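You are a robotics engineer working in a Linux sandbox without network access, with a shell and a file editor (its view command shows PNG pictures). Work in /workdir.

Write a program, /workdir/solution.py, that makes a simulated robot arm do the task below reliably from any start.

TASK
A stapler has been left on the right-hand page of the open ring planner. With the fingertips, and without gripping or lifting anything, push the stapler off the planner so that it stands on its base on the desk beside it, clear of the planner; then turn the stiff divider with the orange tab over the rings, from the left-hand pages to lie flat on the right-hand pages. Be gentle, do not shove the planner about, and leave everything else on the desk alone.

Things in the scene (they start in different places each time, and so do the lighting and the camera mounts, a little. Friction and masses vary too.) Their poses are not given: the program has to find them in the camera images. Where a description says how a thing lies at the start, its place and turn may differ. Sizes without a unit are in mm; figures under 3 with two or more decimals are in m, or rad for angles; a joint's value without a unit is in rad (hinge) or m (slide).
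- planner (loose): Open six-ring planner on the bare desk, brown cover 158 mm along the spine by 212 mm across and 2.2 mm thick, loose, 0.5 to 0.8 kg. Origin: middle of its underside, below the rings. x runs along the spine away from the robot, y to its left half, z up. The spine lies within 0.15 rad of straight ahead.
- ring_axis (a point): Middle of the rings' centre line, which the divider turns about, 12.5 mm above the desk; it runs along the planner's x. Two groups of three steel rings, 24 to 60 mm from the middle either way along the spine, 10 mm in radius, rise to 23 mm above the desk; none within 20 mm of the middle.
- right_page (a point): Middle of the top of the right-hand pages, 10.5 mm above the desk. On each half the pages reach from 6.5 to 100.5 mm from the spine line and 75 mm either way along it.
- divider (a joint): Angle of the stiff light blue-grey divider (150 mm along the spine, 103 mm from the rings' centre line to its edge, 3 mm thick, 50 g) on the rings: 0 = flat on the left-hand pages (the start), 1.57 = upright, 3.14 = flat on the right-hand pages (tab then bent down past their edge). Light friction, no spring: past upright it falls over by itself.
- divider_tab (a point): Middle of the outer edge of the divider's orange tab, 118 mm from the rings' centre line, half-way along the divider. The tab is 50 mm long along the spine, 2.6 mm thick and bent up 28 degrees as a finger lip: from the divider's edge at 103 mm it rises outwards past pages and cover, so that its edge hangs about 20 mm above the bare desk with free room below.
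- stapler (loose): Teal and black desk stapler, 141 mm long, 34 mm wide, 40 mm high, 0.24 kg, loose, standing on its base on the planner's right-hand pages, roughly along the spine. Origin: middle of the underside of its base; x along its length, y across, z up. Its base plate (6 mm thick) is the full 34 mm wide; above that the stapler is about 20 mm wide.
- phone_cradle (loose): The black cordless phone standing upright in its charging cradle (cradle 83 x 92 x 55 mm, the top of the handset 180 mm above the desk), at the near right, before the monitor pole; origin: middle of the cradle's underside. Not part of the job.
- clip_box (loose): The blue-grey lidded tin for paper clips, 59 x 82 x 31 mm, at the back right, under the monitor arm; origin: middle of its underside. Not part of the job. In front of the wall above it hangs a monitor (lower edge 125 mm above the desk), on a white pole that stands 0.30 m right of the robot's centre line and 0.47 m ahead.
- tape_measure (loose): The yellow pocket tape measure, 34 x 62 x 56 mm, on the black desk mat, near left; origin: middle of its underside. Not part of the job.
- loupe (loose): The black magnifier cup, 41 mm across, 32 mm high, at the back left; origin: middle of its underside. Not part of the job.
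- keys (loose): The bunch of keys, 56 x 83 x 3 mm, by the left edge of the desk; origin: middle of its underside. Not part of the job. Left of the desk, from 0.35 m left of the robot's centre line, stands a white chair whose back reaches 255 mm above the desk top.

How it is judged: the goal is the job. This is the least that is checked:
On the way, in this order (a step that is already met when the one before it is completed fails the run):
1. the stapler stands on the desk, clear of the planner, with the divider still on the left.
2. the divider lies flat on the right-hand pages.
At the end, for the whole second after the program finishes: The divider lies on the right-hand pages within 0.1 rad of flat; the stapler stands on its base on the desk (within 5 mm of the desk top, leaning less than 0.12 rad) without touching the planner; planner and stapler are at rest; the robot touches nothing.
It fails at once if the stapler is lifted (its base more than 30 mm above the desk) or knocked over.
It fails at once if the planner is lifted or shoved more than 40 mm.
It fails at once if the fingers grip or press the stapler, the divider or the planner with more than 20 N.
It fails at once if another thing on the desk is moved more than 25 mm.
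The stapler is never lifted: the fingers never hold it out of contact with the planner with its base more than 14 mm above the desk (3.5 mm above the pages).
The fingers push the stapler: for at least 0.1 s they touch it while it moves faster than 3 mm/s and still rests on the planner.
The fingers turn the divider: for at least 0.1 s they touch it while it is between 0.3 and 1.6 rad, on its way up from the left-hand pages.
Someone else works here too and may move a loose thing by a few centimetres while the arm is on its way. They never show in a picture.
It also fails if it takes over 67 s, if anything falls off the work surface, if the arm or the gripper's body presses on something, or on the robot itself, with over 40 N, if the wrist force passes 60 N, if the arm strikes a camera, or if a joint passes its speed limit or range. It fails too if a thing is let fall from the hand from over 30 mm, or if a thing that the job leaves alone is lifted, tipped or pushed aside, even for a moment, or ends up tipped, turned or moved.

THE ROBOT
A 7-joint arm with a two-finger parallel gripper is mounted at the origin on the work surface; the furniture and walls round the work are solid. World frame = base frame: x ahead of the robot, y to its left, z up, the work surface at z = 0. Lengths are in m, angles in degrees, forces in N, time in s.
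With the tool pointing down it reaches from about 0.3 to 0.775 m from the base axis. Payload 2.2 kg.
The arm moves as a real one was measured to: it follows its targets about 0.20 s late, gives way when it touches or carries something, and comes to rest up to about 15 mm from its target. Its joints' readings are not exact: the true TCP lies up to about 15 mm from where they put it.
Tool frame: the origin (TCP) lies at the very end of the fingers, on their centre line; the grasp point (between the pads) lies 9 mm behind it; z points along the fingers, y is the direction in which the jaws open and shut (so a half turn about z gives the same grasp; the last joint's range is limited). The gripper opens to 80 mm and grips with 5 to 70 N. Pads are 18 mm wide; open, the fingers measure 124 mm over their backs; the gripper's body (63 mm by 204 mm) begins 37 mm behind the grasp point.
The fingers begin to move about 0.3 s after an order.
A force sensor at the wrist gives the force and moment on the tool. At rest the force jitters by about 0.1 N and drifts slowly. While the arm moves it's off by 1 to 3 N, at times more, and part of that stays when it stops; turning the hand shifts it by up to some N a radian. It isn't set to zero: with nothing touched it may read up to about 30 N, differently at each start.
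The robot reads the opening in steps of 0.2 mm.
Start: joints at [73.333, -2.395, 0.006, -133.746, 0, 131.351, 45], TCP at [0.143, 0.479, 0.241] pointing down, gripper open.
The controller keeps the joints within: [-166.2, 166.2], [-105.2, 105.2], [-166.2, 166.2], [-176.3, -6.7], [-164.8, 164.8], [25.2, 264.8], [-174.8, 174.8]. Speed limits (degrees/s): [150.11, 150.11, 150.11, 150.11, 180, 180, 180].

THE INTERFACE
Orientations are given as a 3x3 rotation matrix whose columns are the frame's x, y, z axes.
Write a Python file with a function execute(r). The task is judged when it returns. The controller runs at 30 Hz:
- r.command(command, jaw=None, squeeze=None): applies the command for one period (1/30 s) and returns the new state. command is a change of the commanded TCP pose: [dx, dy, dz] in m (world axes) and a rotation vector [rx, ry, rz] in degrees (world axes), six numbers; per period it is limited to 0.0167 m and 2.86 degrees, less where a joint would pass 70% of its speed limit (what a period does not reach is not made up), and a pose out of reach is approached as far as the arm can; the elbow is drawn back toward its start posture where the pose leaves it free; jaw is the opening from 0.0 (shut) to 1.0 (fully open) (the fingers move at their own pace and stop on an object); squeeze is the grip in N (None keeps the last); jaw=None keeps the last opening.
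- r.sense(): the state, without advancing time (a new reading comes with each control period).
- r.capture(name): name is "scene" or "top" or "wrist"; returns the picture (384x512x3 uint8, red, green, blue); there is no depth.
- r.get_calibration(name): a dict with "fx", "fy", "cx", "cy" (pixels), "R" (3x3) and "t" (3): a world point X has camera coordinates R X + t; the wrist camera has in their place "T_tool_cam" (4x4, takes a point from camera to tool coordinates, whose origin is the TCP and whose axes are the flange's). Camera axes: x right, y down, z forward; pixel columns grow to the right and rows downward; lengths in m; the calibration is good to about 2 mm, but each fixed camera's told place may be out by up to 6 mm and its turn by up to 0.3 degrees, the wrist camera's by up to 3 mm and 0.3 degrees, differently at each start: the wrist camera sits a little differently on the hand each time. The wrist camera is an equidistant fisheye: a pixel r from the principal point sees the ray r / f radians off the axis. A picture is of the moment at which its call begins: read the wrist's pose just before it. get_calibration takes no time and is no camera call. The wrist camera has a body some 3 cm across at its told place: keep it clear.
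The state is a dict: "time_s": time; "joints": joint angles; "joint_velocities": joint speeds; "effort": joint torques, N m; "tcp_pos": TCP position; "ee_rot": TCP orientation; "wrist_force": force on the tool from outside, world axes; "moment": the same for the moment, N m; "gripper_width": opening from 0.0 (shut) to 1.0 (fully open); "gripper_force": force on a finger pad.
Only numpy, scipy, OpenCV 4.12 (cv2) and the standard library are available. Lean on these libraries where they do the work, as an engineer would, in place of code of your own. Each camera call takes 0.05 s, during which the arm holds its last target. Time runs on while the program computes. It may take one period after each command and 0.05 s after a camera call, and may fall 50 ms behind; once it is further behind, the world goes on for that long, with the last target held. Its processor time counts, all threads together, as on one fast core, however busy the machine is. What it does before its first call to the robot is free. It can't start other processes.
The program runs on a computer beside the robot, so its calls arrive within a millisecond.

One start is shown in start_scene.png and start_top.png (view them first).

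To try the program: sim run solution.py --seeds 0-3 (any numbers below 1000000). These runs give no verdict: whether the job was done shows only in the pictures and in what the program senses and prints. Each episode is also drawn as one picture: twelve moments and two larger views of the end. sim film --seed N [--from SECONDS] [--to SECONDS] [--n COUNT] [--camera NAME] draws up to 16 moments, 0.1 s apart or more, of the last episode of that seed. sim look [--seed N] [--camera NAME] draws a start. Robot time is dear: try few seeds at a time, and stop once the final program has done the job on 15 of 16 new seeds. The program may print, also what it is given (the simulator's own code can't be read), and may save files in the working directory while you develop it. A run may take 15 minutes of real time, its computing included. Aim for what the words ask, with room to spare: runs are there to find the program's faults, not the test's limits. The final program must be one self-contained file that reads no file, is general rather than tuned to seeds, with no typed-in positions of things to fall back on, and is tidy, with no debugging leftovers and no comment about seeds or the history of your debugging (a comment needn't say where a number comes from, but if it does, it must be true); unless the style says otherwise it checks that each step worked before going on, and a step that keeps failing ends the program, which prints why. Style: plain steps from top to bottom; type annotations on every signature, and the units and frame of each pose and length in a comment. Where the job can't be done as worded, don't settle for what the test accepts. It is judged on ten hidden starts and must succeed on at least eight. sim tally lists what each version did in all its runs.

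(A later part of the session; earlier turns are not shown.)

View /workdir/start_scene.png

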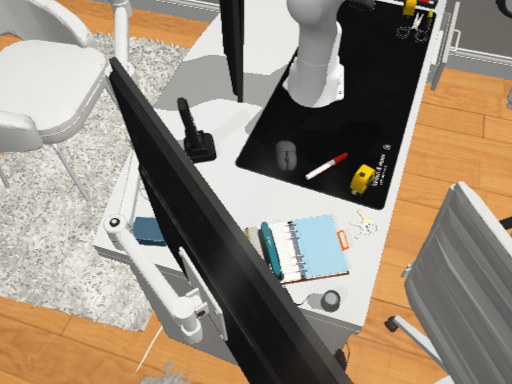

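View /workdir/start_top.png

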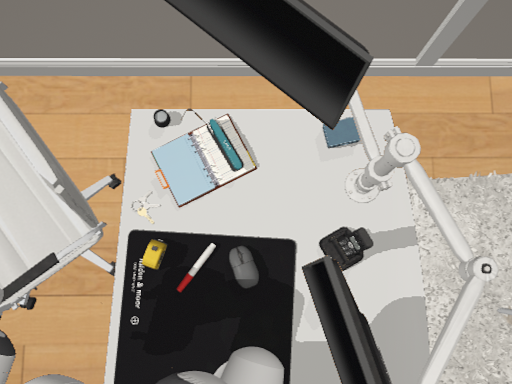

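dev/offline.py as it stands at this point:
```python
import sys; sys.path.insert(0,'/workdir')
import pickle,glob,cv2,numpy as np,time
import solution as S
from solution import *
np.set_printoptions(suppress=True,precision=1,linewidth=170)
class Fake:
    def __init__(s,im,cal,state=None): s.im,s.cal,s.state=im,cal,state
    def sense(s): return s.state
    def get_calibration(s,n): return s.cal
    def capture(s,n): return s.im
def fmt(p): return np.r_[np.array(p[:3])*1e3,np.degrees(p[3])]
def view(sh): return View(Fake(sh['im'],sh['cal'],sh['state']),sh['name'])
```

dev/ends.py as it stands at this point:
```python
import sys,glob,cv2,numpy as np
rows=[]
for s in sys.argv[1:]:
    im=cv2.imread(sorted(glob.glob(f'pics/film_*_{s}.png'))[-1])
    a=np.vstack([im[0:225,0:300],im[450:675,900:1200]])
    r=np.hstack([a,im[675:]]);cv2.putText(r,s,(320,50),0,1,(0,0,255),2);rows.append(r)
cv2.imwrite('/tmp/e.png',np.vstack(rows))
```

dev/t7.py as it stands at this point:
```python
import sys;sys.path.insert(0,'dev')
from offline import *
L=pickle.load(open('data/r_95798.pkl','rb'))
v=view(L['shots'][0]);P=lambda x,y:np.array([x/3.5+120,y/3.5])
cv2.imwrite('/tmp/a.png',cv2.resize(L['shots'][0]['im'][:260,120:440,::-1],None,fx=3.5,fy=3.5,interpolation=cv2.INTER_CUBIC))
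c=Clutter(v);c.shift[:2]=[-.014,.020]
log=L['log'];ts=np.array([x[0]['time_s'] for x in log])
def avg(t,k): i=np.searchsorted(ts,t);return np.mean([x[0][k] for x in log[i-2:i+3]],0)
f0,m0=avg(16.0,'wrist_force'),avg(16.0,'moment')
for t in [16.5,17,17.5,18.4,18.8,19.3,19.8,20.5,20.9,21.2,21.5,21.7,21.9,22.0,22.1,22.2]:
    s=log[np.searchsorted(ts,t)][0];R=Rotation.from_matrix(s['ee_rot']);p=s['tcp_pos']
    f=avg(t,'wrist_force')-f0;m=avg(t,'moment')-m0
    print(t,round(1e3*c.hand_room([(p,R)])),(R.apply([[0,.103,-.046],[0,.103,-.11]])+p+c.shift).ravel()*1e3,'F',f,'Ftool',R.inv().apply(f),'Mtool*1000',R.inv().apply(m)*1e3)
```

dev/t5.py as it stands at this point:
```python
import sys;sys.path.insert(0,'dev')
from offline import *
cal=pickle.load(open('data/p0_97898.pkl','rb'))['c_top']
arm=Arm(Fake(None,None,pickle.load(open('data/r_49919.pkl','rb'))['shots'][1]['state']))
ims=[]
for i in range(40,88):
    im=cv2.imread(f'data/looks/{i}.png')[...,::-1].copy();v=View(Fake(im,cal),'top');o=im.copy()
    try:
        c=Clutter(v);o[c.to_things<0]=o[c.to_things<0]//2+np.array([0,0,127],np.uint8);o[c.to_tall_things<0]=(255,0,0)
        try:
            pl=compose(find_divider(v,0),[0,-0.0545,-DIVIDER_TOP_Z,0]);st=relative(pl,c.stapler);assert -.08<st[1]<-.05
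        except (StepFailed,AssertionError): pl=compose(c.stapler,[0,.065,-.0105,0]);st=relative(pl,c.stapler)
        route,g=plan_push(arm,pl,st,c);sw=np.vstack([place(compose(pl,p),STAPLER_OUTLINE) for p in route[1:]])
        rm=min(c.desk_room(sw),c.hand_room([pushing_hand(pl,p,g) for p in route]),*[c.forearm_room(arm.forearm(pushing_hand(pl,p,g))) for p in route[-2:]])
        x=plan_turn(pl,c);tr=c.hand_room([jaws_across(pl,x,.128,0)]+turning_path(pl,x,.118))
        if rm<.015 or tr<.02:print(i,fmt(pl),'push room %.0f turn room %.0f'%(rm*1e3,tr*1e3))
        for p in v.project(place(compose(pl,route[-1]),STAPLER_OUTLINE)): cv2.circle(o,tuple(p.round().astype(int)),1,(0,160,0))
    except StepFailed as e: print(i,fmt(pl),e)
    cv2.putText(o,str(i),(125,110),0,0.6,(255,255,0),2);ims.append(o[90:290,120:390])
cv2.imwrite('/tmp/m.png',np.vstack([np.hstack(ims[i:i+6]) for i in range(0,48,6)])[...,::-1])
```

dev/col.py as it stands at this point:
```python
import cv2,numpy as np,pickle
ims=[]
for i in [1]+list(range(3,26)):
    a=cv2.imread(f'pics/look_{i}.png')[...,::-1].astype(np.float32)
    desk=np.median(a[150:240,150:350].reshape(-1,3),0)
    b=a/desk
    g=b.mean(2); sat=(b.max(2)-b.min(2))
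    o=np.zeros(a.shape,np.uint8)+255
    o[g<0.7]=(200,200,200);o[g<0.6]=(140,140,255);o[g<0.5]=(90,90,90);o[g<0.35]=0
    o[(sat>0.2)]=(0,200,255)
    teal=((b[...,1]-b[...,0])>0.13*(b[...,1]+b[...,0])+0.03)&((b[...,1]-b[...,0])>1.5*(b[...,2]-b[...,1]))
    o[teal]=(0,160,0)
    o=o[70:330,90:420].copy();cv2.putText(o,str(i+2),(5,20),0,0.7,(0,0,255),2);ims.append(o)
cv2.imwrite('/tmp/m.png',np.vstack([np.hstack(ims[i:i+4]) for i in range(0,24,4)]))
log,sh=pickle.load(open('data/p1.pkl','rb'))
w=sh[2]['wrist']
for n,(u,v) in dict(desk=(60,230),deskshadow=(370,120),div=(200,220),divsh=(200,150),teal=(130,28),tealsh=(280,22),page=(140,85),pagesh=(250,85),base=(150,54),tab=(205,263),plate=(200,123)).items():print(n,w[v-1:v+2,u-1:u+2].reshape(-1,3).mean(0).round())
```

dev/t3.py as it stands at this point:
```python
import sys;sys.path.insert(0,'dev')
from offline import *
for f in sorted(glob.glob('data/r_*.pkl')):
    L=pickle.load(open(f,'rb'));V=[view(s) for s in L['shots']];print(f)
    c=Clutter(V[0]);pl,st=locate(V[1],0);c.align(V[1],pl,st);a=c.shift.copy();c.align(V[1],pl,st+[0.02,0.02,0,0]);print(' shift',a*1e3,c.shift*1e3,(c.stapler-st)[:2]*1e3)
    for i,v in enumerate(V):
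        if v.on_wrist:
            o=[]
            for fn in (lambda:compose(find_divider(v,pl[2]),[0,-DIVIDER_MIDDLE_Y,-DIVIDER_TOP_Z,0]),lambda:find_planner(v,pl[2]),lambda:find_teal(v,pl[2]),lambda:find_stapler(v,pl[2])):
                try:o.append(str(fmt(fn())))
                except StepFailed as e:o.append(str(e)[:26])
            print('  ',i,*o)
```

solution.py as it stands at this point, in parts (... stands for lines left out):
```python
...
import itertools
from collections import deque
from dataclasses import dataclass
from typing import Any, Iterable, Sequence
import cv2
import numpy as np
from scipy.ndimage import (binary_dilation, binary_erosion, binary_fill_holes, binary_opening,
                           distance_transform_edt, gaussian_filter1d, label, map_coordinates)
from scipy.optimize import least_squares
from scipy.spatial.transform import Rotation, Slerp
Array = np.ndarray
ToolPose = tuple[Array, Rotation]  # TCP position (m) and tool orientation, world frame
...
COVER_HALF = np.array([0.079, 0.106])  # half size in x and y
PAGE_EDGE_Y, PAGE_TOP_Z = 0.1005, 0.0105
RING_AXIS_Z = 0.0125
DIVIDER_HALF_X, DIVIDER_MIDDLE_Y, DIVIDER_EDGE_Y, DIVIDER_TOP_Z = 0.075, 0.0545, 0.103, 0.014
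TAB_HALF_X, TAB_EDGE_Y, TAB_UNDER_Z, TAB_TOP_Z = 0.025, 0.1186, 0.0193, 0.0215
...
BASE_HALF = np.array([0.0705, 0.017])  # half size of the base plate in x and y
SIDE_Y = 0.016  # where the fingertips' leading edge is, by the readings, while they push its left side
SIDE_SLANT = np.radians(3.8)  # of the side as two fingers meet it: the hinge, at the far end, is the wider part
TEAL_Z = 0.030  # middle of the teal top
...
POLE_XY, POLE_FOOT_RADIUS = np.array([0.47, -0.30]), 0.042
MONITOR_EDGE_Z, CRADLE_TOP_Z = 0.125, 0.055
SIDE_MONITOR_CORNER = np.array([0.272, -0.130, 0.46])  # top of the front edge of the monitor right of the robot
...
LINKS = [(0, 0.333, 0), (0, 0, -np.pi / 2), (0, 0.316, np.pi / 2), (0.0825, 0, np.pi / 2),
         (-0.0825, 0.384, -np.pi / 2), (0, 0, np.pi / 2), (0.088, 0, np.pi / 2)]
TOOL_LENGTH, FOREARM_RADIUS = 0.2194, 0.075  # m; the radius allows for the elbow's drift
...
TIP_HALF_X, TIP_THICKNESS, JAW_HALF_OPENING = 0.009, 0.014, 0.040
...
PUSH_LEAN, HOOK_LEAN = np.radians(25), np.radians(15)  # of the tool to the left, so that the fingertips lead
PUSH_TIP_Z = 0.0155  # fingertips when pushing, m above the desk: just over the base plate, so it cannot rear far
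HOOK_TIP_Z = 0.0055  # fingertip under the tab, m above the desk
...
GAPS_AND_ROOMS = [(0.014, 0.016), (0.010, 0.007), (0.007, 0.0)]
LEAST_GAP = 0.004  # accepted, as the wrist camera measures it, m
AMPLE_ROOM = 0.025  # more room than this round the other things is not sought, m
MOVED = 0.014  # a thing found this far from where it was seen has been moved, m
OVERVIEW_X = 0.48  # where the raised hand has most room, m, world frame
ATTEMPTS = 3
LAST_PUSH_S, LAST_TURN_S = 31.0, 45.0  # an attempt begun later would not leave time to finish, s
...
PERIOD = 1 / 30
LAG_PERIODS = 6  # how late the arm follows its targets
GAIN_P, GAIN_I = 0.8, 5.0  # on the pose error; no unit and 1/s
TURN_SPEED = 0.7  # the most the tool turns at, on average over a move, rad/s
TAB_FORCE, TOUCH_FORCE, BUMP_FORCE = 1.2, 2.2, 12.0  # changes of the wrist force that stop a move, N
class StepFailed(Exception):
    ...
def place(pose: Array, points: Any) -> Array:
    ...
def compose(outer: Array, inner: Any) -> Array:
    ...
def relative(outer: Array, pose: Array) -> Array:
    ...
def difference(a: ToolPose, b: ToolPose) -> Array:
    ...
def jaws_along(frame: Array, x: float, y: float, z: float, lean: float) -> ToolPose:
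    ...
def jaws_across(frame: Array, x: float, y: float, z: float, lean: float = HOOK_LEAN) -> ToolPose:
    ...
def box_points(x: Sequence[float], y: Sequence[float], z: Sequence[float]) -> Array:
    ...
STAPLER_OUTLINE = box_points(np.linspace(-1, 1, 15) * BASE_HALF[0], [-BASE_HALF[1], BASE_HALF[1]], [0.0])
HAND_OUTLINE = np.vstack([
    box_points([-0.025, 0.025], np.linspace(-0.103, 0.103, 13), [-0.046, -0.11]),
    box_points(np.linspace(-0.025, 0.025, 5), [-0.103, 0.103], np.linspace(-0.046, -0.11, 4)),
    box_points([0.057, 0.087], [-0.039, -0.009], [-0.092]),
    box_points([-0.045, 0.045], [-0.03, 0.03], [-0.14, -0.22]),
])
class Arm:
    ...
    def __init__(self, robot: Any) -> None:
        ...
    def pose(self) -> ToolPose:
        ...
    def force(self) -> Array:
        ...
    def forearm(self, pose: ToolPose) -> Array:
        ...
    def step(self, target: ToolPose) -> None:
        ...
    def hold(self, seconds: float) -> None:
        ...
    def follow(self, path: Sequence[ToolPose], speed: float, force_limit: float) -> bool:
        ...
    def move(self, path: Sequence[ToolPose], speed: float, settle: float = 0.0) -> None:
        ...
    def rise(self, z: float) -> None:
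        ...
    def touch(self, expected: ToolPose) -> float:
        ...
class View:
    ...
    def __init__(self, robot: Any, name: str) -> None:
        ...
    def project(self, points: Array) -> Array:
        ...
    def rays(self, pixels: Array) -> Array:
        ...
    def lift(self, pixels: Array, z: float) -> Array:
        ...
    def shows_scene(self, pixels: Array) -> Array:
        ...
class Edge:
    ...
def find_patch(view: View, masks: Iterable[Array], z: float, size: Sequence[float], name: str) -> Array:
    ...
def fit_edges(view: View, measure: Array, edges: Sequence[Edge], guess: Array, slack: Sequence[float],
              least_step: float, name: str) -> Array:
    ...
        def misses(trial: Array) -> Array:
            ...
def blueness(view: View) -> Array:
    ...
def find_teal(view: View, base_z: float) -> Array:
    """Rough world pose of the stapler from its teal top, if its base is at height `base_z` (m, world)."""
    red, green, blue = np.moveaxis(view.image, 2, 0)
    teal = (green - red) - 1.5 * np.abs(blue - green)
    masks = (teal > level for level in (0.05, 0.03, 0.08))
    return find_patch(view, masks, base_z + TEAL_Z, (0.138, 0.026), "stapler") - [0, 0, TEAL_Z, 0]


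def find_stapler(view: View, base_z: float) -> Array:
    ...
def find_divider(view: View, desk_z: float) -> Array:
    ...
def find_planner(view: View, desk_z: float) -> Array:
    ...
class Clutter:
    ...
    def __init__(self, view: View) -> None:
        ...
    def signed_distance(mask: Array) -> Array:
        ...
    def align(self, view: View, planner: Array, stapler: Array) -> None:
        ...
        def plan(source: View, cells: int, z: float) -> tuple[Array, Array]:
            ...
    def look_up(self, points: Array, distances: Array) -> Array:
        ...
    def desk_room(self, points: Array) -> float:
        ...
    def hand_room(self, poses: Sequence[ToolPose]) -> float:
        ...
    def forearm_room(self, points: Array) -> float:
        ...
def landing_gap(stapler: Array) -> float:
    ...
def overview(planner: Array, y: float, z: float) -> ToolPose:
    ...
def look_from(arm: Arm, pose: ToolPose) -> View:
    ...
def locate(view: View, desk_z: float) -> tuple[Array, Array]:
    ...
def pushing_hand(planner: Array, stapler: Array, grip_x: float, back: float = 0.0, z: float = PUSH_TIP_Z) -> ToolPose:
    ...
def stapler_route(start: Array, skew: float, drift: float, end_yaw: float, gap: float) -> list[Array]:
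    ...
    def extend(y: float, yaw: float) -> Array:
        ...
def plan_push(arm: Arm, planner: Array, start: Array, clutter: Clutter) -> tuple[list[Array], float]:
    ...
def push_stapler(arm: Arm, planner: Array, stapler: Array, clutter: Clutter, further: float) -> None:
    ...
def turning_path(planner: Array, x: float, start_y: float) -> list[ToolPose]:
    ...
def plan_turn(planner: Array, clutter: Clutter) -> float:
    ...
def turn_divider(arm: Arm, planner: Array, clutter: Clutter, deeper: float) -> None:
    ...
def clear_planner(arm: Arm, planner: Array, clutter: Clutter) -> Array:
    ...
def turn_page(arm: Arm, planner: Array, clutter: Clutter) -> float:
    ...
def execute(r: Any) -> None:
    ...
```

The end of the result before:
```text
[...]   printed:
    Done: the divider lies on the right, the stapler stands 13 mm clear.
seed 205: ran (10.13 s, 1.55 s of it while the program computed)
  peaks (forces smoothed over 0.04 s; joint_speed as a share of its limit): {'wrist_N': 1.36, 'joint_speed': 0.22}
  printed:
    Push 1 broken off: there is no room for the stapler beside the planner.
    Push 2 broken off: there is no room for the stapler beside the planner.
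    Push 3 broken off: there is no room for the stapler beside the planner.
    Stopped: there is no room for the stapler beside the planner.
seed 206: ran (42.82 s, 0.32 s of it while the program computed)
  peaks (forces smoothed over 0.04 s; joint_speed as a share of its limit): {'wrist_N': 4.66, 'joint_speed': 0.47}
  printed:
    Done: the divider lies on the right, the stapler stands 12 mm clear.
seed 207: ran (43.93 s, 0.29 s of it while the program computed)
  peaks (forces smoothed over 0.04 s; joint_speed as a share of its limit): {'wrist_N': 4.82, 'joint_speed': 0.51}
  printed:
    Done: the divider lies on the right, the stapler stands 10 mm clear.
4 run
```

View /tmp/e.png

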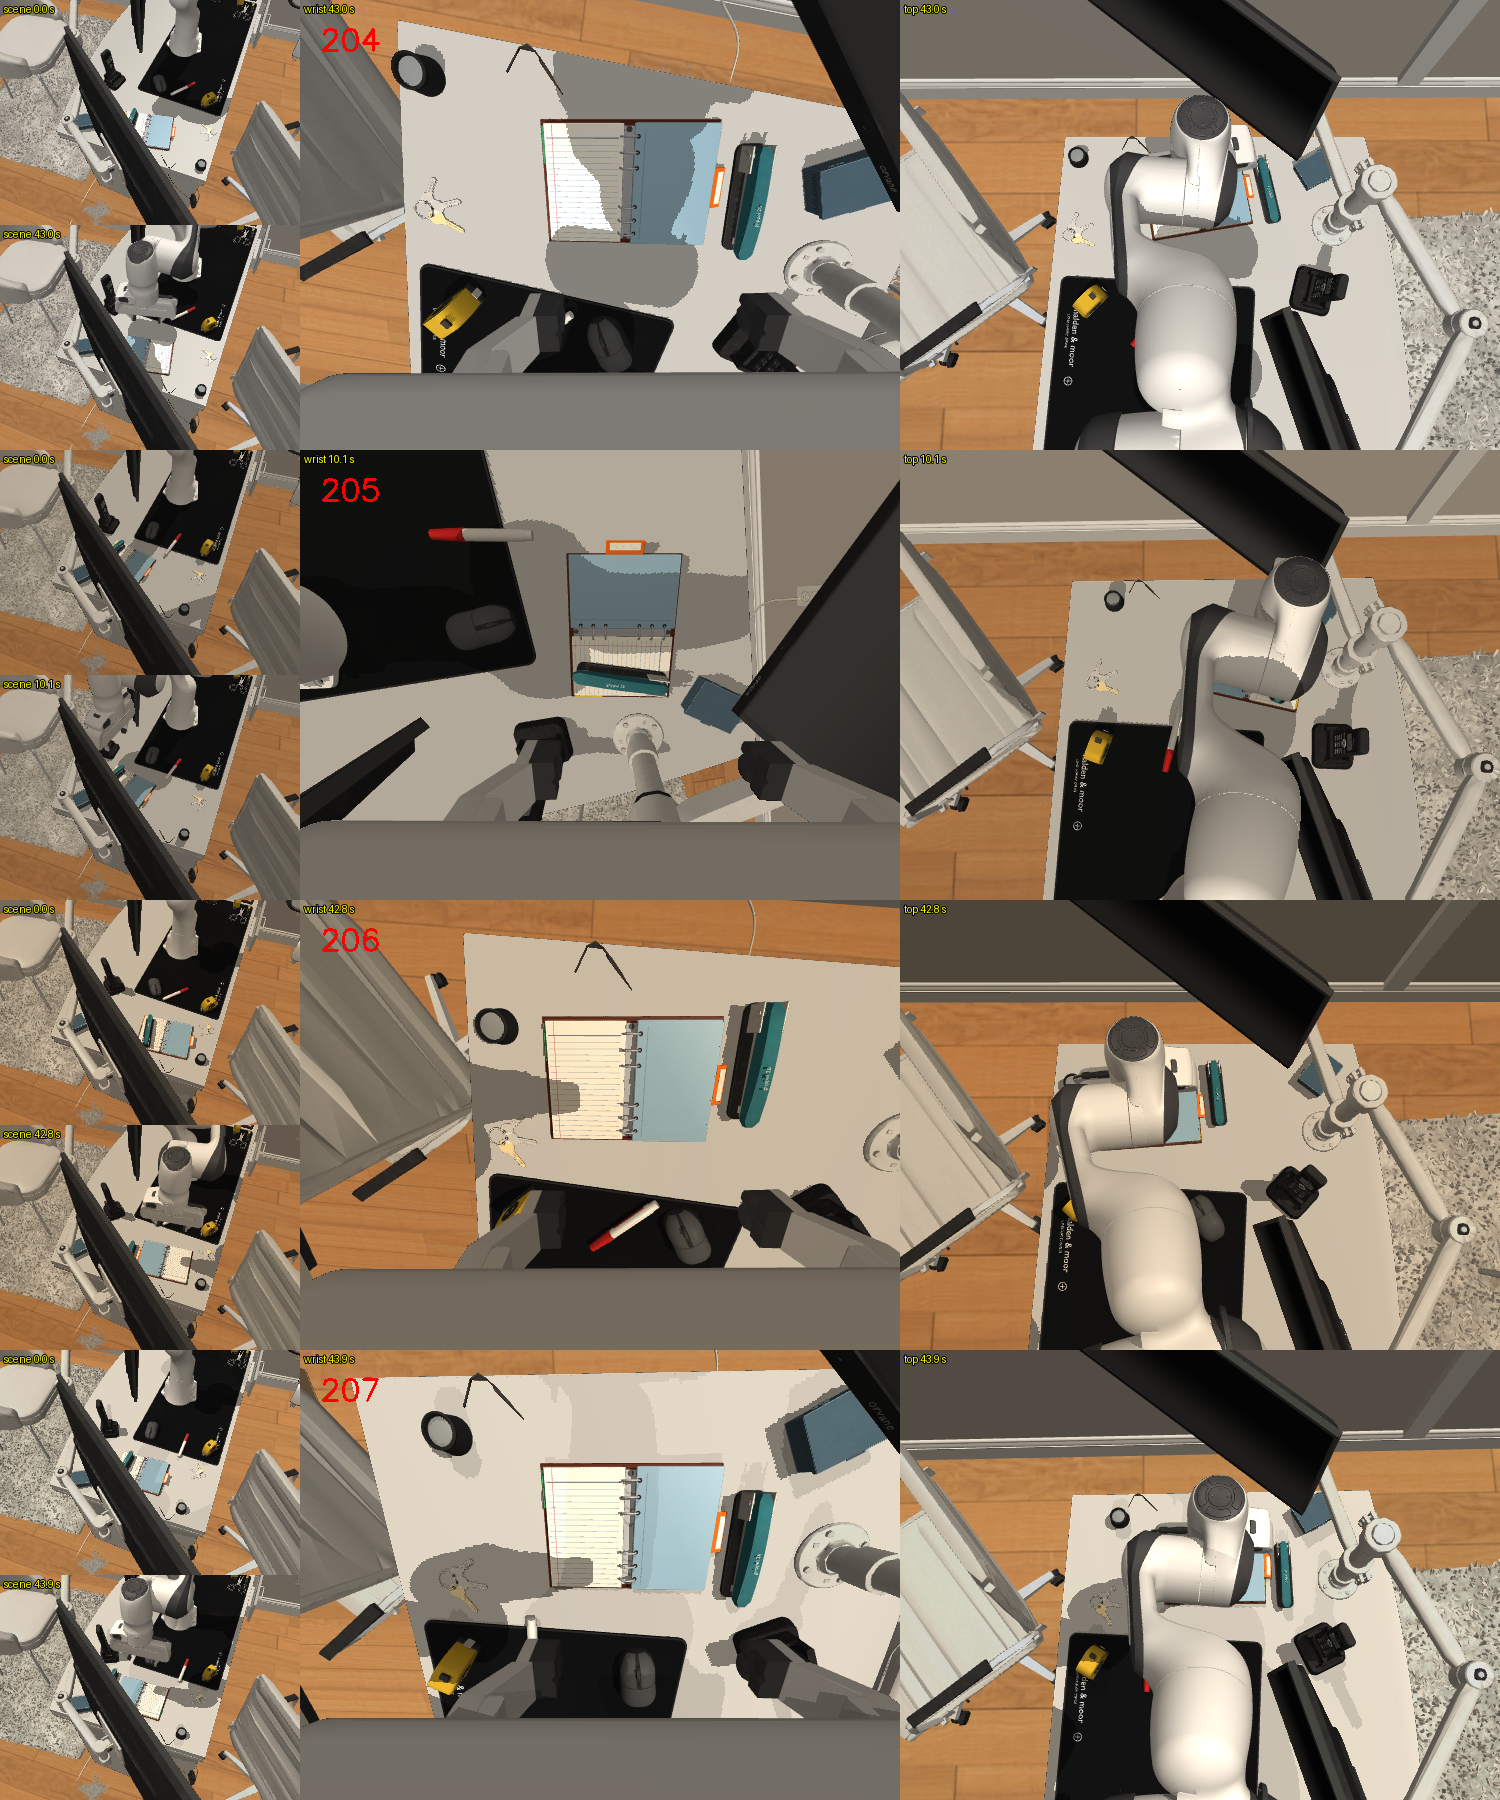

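```bash
cd /workdir && time (for i in 14 202 205 $(seq 300 419); do f=$(sim look --seed $i --camera top | grep -o '/workdir.*png'); mv $f data/looks/$i.png; done); ls data/looks | wc -l
```

```text
179

real	5m2.075s
user	0m3.439s
sys	0m0.904s
```

```bash
cd /workdir && cat > dev/cases.py <<'EOF'
import sys;sys.path.insert(0,'dev')
from offline import *
import os
ref=pickle.load(open('data/r_95798.pkl','rb'))['shots'][0];cal=ref['cal']
sift=cv2.SIFT_create();g=lambda im:cv2.createCLAHE(3,(4,4)).apply(cv2.cvtColor(im,cv2.COLOR_RGB2GRAY))
k0,d0=sift.detectAndCompute(g(ref['im']),None);v0=view(ref)
K=np.array([[cal['fx'],0,cal['cx']],[0,cal['fy'],cal['cy']],[0,0,1]])
out={}
for f in glob.glob('data/looks/*.png'):
    i=int(os.path.basename(f)[:-4]);im=cv2.imread(f)[...,::-1].copy()
    # pole foot + desk corners by local template matching, then a similarity warp
    a=g(im);b=g(ref['im']);src=[];dst=[]
    for (x,y,h) in [(378,186,22),(145,112,14),(404,108,10),(346,128,12),(330,258,14),(497,272,12)]:
        t=b[y-h:y+h,x-h:x+h];y0,x0=max(y-h-35,0),max(x-h-35,0);m=cv2.matchTemplate(a[y0:y+h+35,x0:x+h+35],t,cv2.TM_CCOEFF_NORMED)
        _,sc,_,p=cv2.minMaxLoc(m);src.append((x0+p[0]+h,y0+p[1]+h));dst.append((x,y))
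    M,inl=cv2.estimateAffinePartial2D(np.float32(src),np.float32(dst),ransacReprojThreshold=4)
    if inl[0]: M[:,2]+=np.array(dst[0])-M@np.r_[src[0],1]
    out[i]=cv2.warpAffine(im,M,(512,384),flags=cv2.INTER_CUBIC,borderMode=cv2.BORDER_REPLICATE)
pickle.dump((cal,out),open('data/cases.pkl','wb'))
EOF
python3 dev/cases.py; cat > dev/t10.py <<'EOF'
import sys;sys.path.insert(0,'dev')
from offline import *
cal,cases=pickle.load(open('data/cases.pkl','rb'))
arm=Arm(Fake(None,None,pickle.load(open('data/r_49919.pkl','rb'))['shots'][1]['state']))
ims=[];bad=[];tight=[]
for i,im in sorted(cases.items()):
    v=View(Fake(im,cal),'top')
    try: c=Clutter(v)
    except Exception as e: print(i,'clutter',e);continue
    try:
        pl=compose(find_divider(v,0),[0,-0.0545,-DIVIDER_TOP_Z,0]);st=relative(pl,c.stapler);assert -.08<st[1]<-.05
    except (StepFailed,AssertionError): pl=compose(c.stapler,[0,.065,-.0105,0]);st=relative(pl,c.stapler)
    try:
        route,g=plan_push(arm,pl,st,c);plan_turn(pl,c)
        rm=min(c.desk_room(np.vstack([place(compose(pl,p),STAPLER_OUTLINE) for p in route[1:]])),c.hand_room([pushing_hand(pl,p,g) for p in route]))
        if rm<.005: tight.append(i)
    except StepFailed as e:
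        print(i,fmt(pl),e);bad.append(i);o=im.copy();o[c.to_things<0]=o[c.to_things<0]//4*3+np.array([0,0,63],np.uint8)
        o=cv2.resize(o[90:290,170:420],None,fx=1.5,fy=1.5);cv2.putText(o,str(i),(5,20),0,0.7,(255,0,0),2);ims.append(o)
print(len(cases),bad,'tight',tight)
while len(ims)%4: ims.append(ims[0]*0)
cv2.imwrite('/tmp/m.png',np.vstack([np.hstack(ims[i:i+4]) for i in range(0,len(ims),4)])[...,::-1])
EOF
python3 dev/t10.py
```

View /tmp/m.png

```text
14 [490.6 -98.3   0.  -19.7] there is no room for the stapler beside the planner
57 [469.5  80.1   0.    0.3] there is no room for the stapler beside the planner
202 [486.9 -72.5   0.  -24.8] there is no room for the stapler beside the planner
205 [ 473.2 -107.4    0.   -12.3] there is no room for the stapler beside the planner
301 [ 480.5 -103.5    0.    11. ] there is no room for the stapler beside the planner
358 [ 591.2 -228.8    0.    17.4] there is no room for the stapler beside the planner
400 [532.8 -65.7   0.  -16.4] there is no room for the stapler beside the planner
413 [488.  -91.7   0.    3. ] there is no room for the stapler beside the planner
179 [14, 57, 202, 205, 301, 358, 400, 413] tight [80, 102, 104, 354, 412]
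```

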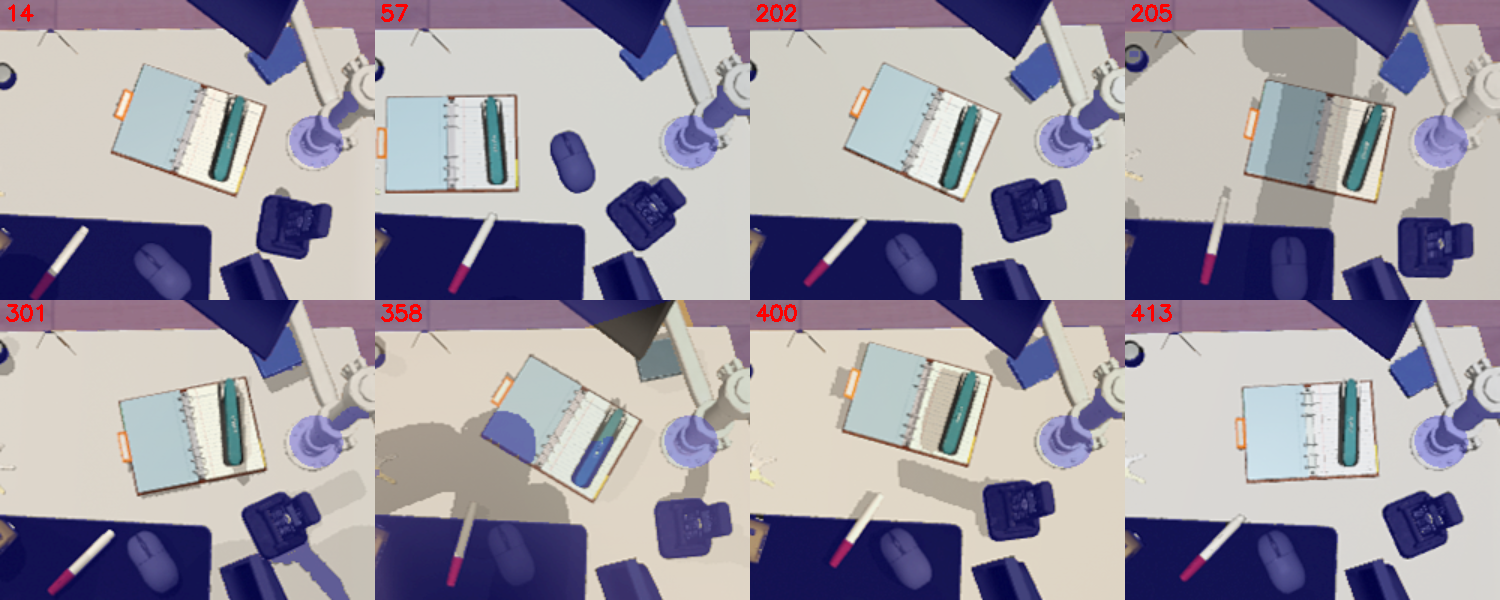

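```bash
cd /workdir && cat > dev/t11.py <<'EOF'
import sys;sys.path.insert(0,'dev')
from offline import *
cal,cases=pickle.load(open('data/cases.pkl','rb'))
im=cv2.imread('data/looks/358.png')[...,::-1].copy();v=View(Fake(im,cal),'top')
r,g,b=np.moveaxis(v.image,2,0);teal=(g-r)-1.5*np.abs(b-g)
print(fmt(find_teal(v,.0105)))
o=[im]+[np.dstack([(teal>l)*255]*3).astype(np.uint8) for l in (.05,.03,.08)]
cv2.imwrite('/tmp/m.png',cv2.resize(np.vstack([np.hstack([x[60:290,150:430] for x in o[:2]]),np.hstack([x[60:290,150:430] for x in o[2:]])]),None,fx=2.4,fy=2.4)[...,::-1])
for i in sorted(cases):
    v=View(Fake(cv2.imread(f'data/looks/{i}.png')[...,::-1].copy(),cal),'top')
    st=find_teal(v,.0105)
    try:
        rel=relative(compose(find_divider(v,0),[0,-0.0545,-DIVIDER_TOP_Z,0]),st)
        if not(-.075<rel[1]<-.052 and abs(rel[0])<.012 and abs(rel[3])<.25): print(i,fmt(rel),fmt(st))
    except StepFailed: print(i,'no divider',fmt(st))
EOF
python3 dev/t11.py
```

View /tmp/m.png

```text
[ 598.5 -282.7   10.5   17.1]
64 no divider [ 418.7 -105.8   10.5   -5.8]
300 [-246.2 -608.9   10.5  -15.8] [  75.8 -445.6   10.5  -32.9]
302 no divider [513.3 -76.9  10.5   2.1]
318 no divider [496.9 -55.3  10.5   7.9]
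339 no divider [438.8  36.6  10.5 -11.2]
358 [ 201.8 -104.9   10.5   48.4] [ 598.5 -282.7   10.5   17.1]
403 no divider [441.5 -61.8  10.5   5.5]
414 no divider [ 416.9 -122.8   10.5  -27.5]
```

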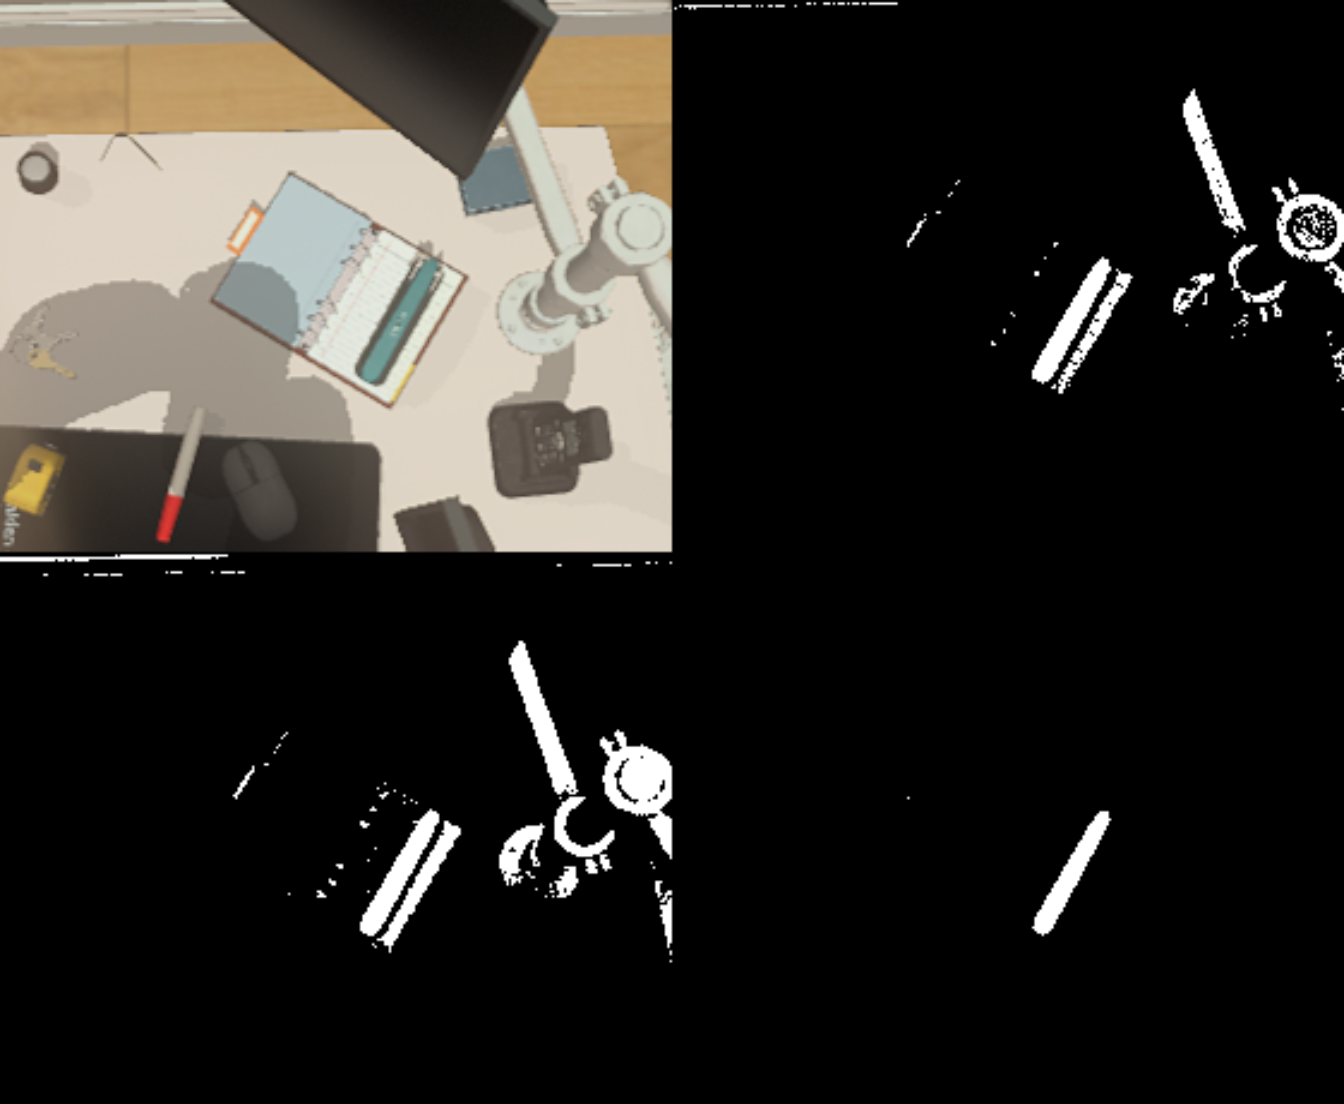

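```bash
cd /workdir && cat > dev/t12.py <<'EOF'
import sys;sys.path.insert(0,'dev')
from offline import *
cal,cases=pickle.load(open('data/cases.pkl','rb'))
rows=[]
for i in sorted(cases):
    if i in (300,358): continue
    v=View(Fake(cv2.imread(f'data/looks/{i}.png')[...,::-1].copy(),cal),'top');st=find_teal(v,.0105)
    px=v.project(place(st,[[x,0,.03] for x in np.linspace(-.05,.04,20)])).round().astype(int);c=v.image[px[:,1],px[:,0]]
    r,g,b=c.T;rows.append([i,np.median(r),np.percentile(r,85),np.median(g-r-1.5*abs(b-g))])
rows=np.array(rows);np.set_printoptions(precision=2);print(np.percentile(rows[:,1:],[0,2,50,98,100],axis=0))
im=cv2.imread('data/looks/300.png')[...,::-1].copy();v=View(Fake(im,cal),'top')
r,g,b=np.moveaxis(v.image,2,0);teal=(g-r)-1.5*np.abs(b-g)
o=[im]+[np.dstack([(teal>l)*255]*3).astype(np.uint8) for l in (.05,.03,.08)]
cv2.imwrite('/tmp/m.png',np.vstack([np.hstack(o[:2]),np.hstack(o[2:])])[...,::-1])
EOF
python3 dev/t12.py
```

View /tmp/m.png

```text
[[0.24 0.35 0.1 ]
 [0.32 0.4  0.12]
 [0.38 0.57 0.25]
 [0.56 0.7  0.29]
 [0.68 0.73 0.32]]
```

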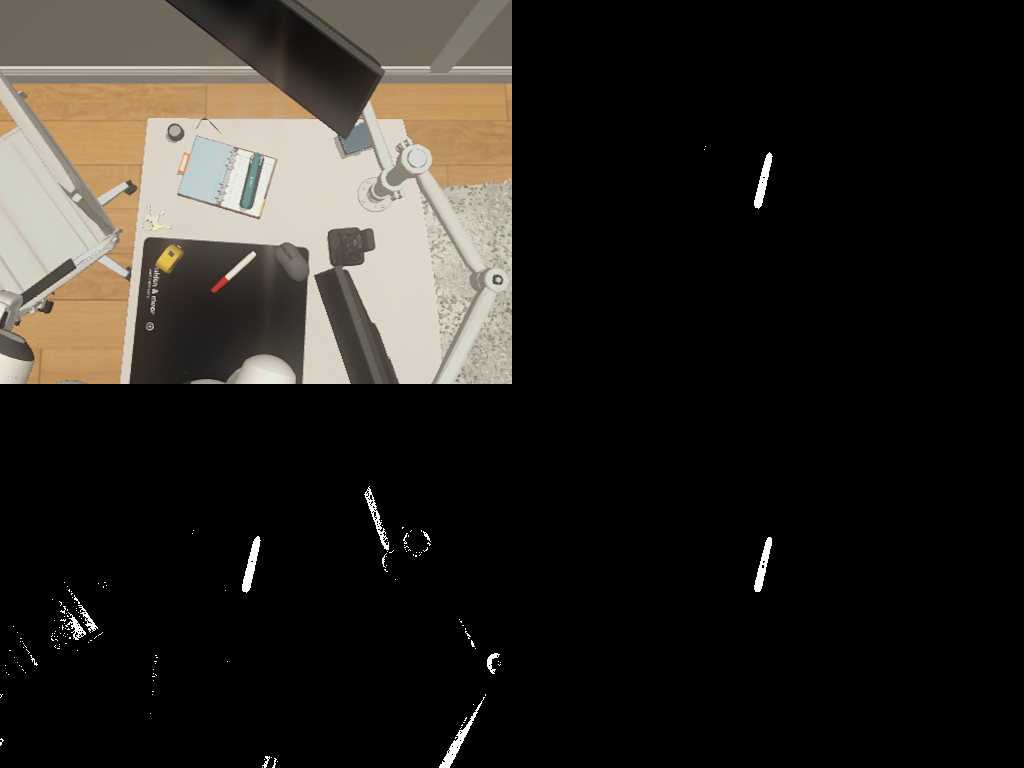

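```bash
cd /workdir && cp solution.py dev/v8.py && python3 - <<'EOF'
p='solution.py'
s=open(p).read()
a='''    teal = (green - red) - 1.5 * np.abs(blue - green)
'''
b='''    teal = ((green - red) - 1.5 * np.abs(blue - green)) * (red < 0.8)  # white things may have a teal cast
'''
assert a in s
open(p,'w').write(s.replace(a,b))
EOF
python3 dev/t11.py
cat > dev/t13.py <<'EOF'
import sys;sys.path.insert(0,'dev')
from offline import *
import v8
n=0
for f in sorted(glob.glob('data/r_*.pkl')):
    for k,sh in enumerate(pickle.load(open(f,'rb'))['shots']):
        v=view(sh)
        try:a=v8.find_teal(v,.01)
        except v8.StepFailed: continue
        n+=1
        try:b=find_teal(v,.01)
        except StepFailed: print(f,k,'lost');continue
        if np.abs(a-b).max()>.0005: print(f,k,sh['name'],fmt(a-b))
print(n)
# how near do the decoys come?
cal,cases=pickle.load(open('data/cases.pkl','rb'));m=[]
for i in sorted(cases):
    v=View(Fake(cv2.imread(f'data/looks/{i}.png')[...,::-1].copy(),cal),'top');st=find_teal(v,.0105)
    cv2.fillConvexPoly(v.image,v.project(place(st,[[-.09,-.03,0],[.09,-.03,0],[.09,.03,0],[-.09,.03,0]])).astype(np.int32),(1,1,1))
    try: m.append((i,fmt(find_teal(v,.0105))))
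    except StepFailed: pass
print('decoys',m)
EOF
python3 dev/t13.py; python3 dev/t10.py | tail -1
```

```text
[ 443.2 -143.4   10.5  -29.5]
64 no divider [ 418.7 -105.8   10.5   -5.8]
302 no divider [513.3 -76.9  10.5   2.1]
318 no divider [496.9 -55.3  10.5   7.9]
339 no divider [438.8  36.6  10.5 -11.2]
403 no divider [441.5 -61.8  10.5   5.5]
414 no divider [ 416.9 -122.8   10.5  -27.5]
data/r_13522.pkl 2 wrist [-0.1 -0.3  0.   0.2]
data/r_13522.pkl 3 wrist [-0.  -0.   0.   0.3]
data/r_21394.pkl 1 wrist [ 0.  -0.7  0.   0. ]
data/r_21394.pkl 3 wrist [-0.  -0.1  0.   0.2]
data/r_39395.pkl 4 wrist [ 0.1 -0.7  0.  -0.6]
data/r_54537.pkl 1 wrist [-0.9 -0.1  0.  -0.6]
data/r_54537.pkl 2 wrist [-2.5 -2.5  0.   0.6]
data/r_54537.pkl 3 wrist [-1.7 -3.6  0.   0.2]
data/r_54537.pkl 4 wrist [-1.9 -2.5  0.  -0.7]
data/r_65468.pkl 4 wrist [-0.1 -0.8  0.   0.5]
data/r_66373.pkl 1 wrist [-0.5 -0.1  0.   0. ]
data/r_96104.pkl 1 wrist [-0.7 -0.2  0.   0.6]
data/r_98750.pkl 1 wrist [-1.1 -0.2  0.   0. ]
123
decoys []
179 [14, 57, 202, 205, 301, 400, 413] tight [80, 102, 104, 354, 412]
```

```bash
cd /workdir && cat > dev/t14.py <<'EOF'
import sys;sys.path.insert(0,'dev')
from offline import *
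cal,cases=pickle.load(open('data/cases.pkl','rb'))
arm=Arm(Fake(None,None,pickle.load(open('data/r_49919.pkl','rb'))['shots'][1]['state']))
def gap(st):
    p=np.abs(place(st,STAPLER_OUTLINE)[:,:2])
    return min(np.linalg.norm(np.maximum(p-h,0),axis=1).min() for h in (COVER_HALF,[TAB_HALF_X+.002,TAB_EDGE_Y+.001]))
def route(start,skew,drift,ey,g):
    r=[start]
    def go(d,yaw):
        x,y,_,y0=r[-1];a=(y0+yaw)/2+drift;return np.array([x+d*np.sin(a),y-d*np.cos(a),0,yaw])
    r.append(go(.033,skew));r.append(go(.026,skew));d=0.005
    while gap(go(d,ey))<g: d+=.002
    return r+[go(d,ey)]
ims=[]
for i in [14,57,202,205,301,400,413,80,102,104,354,412]:
    im=cases[i];v=View(Fake(im,cal),'top');c=Clutter(v)
    pl=compose(find_divider(v,0),[0,-0.0545,-DIVIDER_TOP_Z,0]);st=relative(pl,c.stapler);res=[]
    for sk in (-45,-38,-31,-24,-17,17,24,31,38,45):
      for dr in (-20,-14,-7,0,7,14,20):
        for de in (-20,-10,0,10,20):
            r=route(st,*np.radians([sk,dr,sk+de]),.007)
            mids=[a+(b-a)*u for a,b in zip(r,r[1:]) for u in (.5,1)]
            d=c.desk_room(np.vstack([place(compose(pl,p*[1,1,0,1]),STAPLER_OUTLINE) for p in mids[1:]]))
            if d<-.012: continue
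            f=c.forearm_room(np.vstack([arm.forearm(pushing_hand(pl,p,0)) for p in r[-2:]]))
            h=max(c.hand_room([pushing_hand(pl,p,g) for p in mids]) for g in (-.01,0,.01))
            res.append((min(d,f,h),np.array([sk,dr,sk+de,d*1e3,h*1e3,f*1e3]),r))
    res.sort(key=lambda x:-x[0]);print(i,[x[1] for x in res[:2]],'| desk only',max([x[1][3] for x in res],default=None))
    o=cv2.resize(im,None,fx=2,fy=2)
    if res:
        for p in v.project(place(compose(pl,res[0][2][-1]),STAPLER_OUTLINE)): cv2.circle(o,tuple((p*2+.5).round().astype(int)),1,(255,0,0),2)
    o=o[190:570,400:800];cv2.putText(o,str(i),(5,20),0,0.7,(255,0,0),2);ims.append(o)
cv2.imwrite('/tmp/m.png',np.vstack([np.hstack(ims[i:i+4]) for i in range(0,len(ims),4)])[...,::-1])
EOF
python3 dev/t14.py
```

View /tmp/m.png

```text
14 [array([24. , -7. , 14. , -4.7, -5.2,  5.3]), array([17. ,  0. ,  7. , -5.2,  3.4, 24.7])] | desk only -4.431576063826253
57 [array([45. , 20. , 25. , -4.6,  1.8, 68.5]), array([45. , 20. , 35. , -4.6, -2.5, 68.5])] | desk only -4.611752655547383
202 [array([31. , 14. , 11. , -4.2, -5.3, 23.2]), array([17. , 20. ,  7. , -7.6, -2.5, 43.4])] | desk only -2.814124942255871
205 [array([-45. , -20. , -45. ,   1.7,  19.3,   0.8]), array([-38. , -20. , -48. ,  -0.4,  21. ,   1.1])] | desk only 3.381965878132155
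301 [array([-17. , -20. , -17. , -11.2,  -6.3,  13.9]), array([-17. ,   0. ,  -7. , -11.2,  -8.2,  24.3])] | desk only -9.279812835448187
400 [array([17. , -7. , 17. , -0.7, -1.9, 42. ]), array([ 17. , -14. ,   7. ,   5.6,  -2.6,  49.3])] | desk only 10.802406166334338
413 [array([-24. ,  -7. , -14. ,   3.1,  -1.1,  24.7]), array([-17. , -14. , -17. ,  -2.1,   7.5,  24.4])] | desk only 4.766525503813215
80 [array([-17. , -14. ,  -7. ,  -2.2,   2.9,  17.4]), array([-24. , -14. ,  -4. ,  -2.5,  -1.2,   7.8])] | desk only -1.0823734675537509
102 [array([45. , 20. , 55. , 10.5, 15.6, 35.1]), array([38. , 20. , 58. , 10.2, 21. , 33.6])] | desk only 10.476670744854312
104 [array([24. , 20. , 34. ,  4.9,  6.7, 25.2]), array([17. , 20. , 27. , 10.1,  3.9, 26.5])] | desk only 15.910568684792729
354 [array([17. , 20. , 17. , 10. , 12. , 21.9]), array([17. , 20. ,  7. ,  8. , 16.8, 25.1])] | desk only 11.290957153313025
412 [array([ 17. , -20. ,   7. ,   6.1,  15.5,  26.3]), array([ 17. , -14. ,   7. ,   6. ,   6.5,  31.1])] | desk only 16.739751900447683
```

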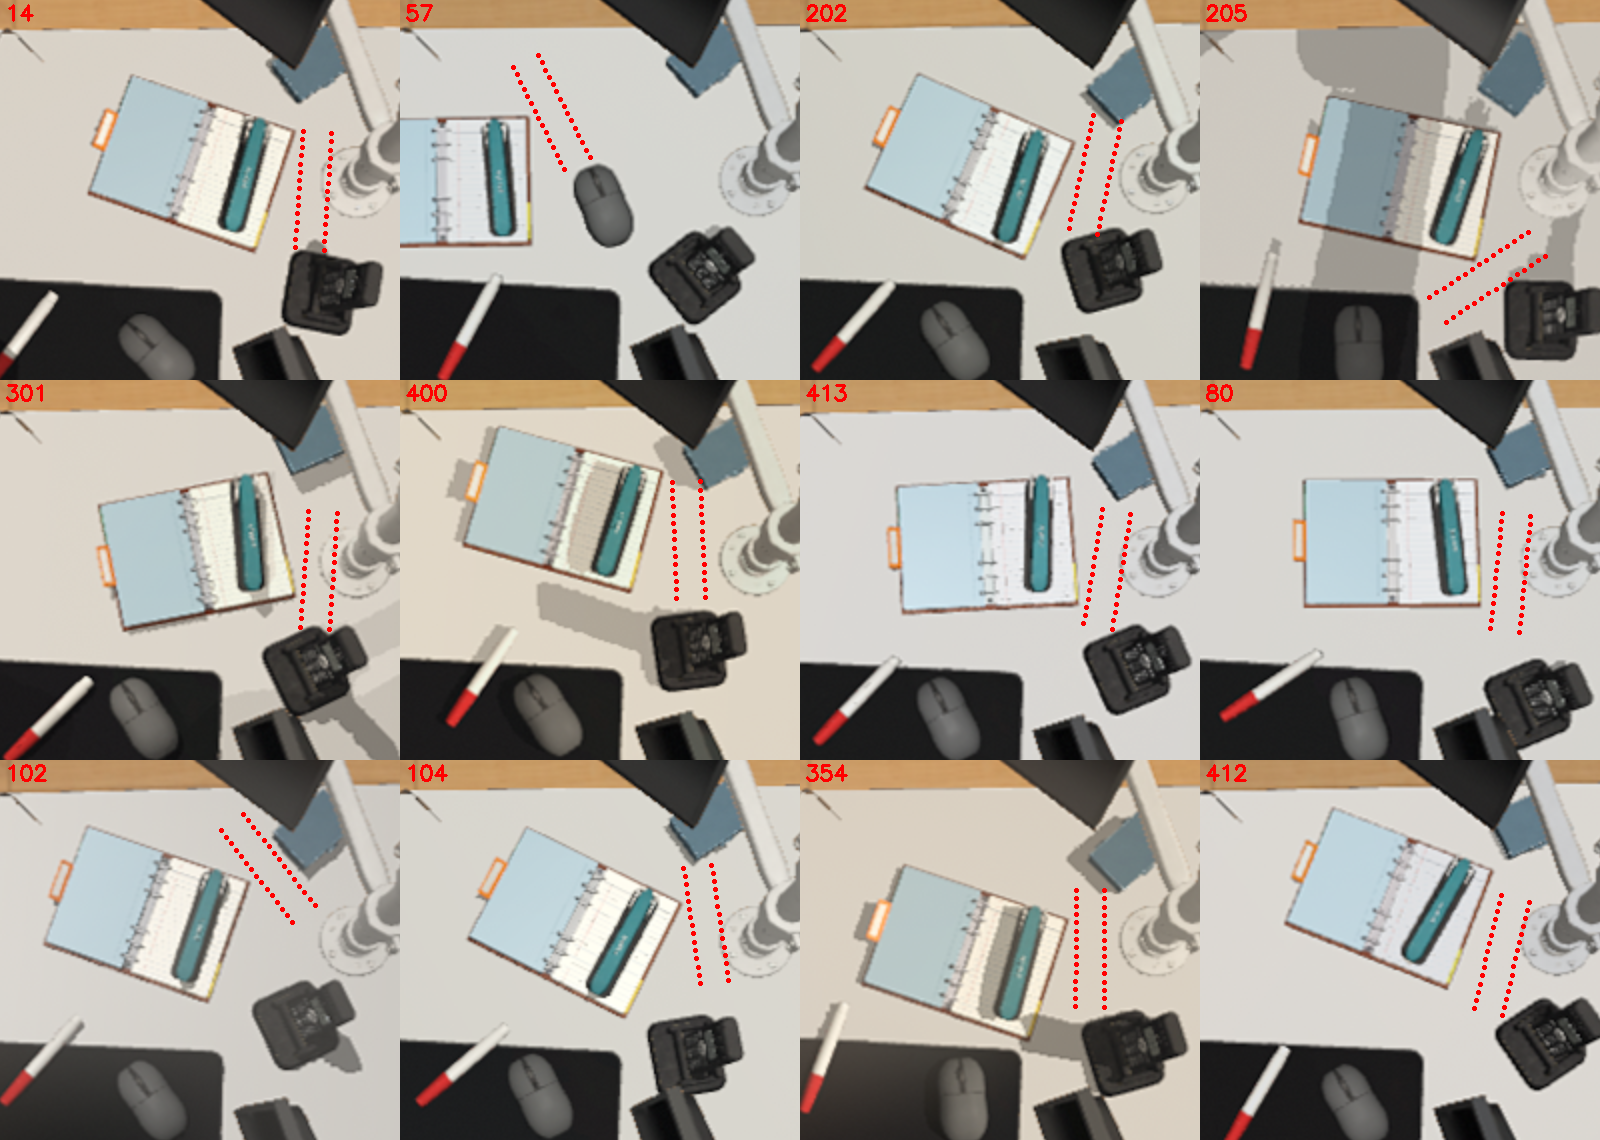

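```bash
cd /workdir && md5sum solution.py; sim run solution.py --seeds 358,414 | grep -v drawn; python3 dev/ends.py 358 414
```

View /tmp/e.png

```text
636a50e38b434ad08edc8a4fb18f170a  solution.py
seed 358: ran (43.64 s, 0.57 s of it while the program computed)
  peaks (forces smoothed over 0.04 s; joint_speed as a share of its limit): {'wrist_N': 5.95, 'joint_speed': 0.44}
  printed:
    Done: the divider lies on the right, the stapler stands 8 mm clear.
seed 414: ran (44.36 s, 0.49 s of it while the program computed)
  peaks (forces smoothed over 0.04 s; joint_speed as a share of its limit): {'wrist_N': 5.39, 'joint_speed': 0.46}
  printed:
    Done: the divider lies on the right, the stapler stands 11 mm clear.
2 run
```

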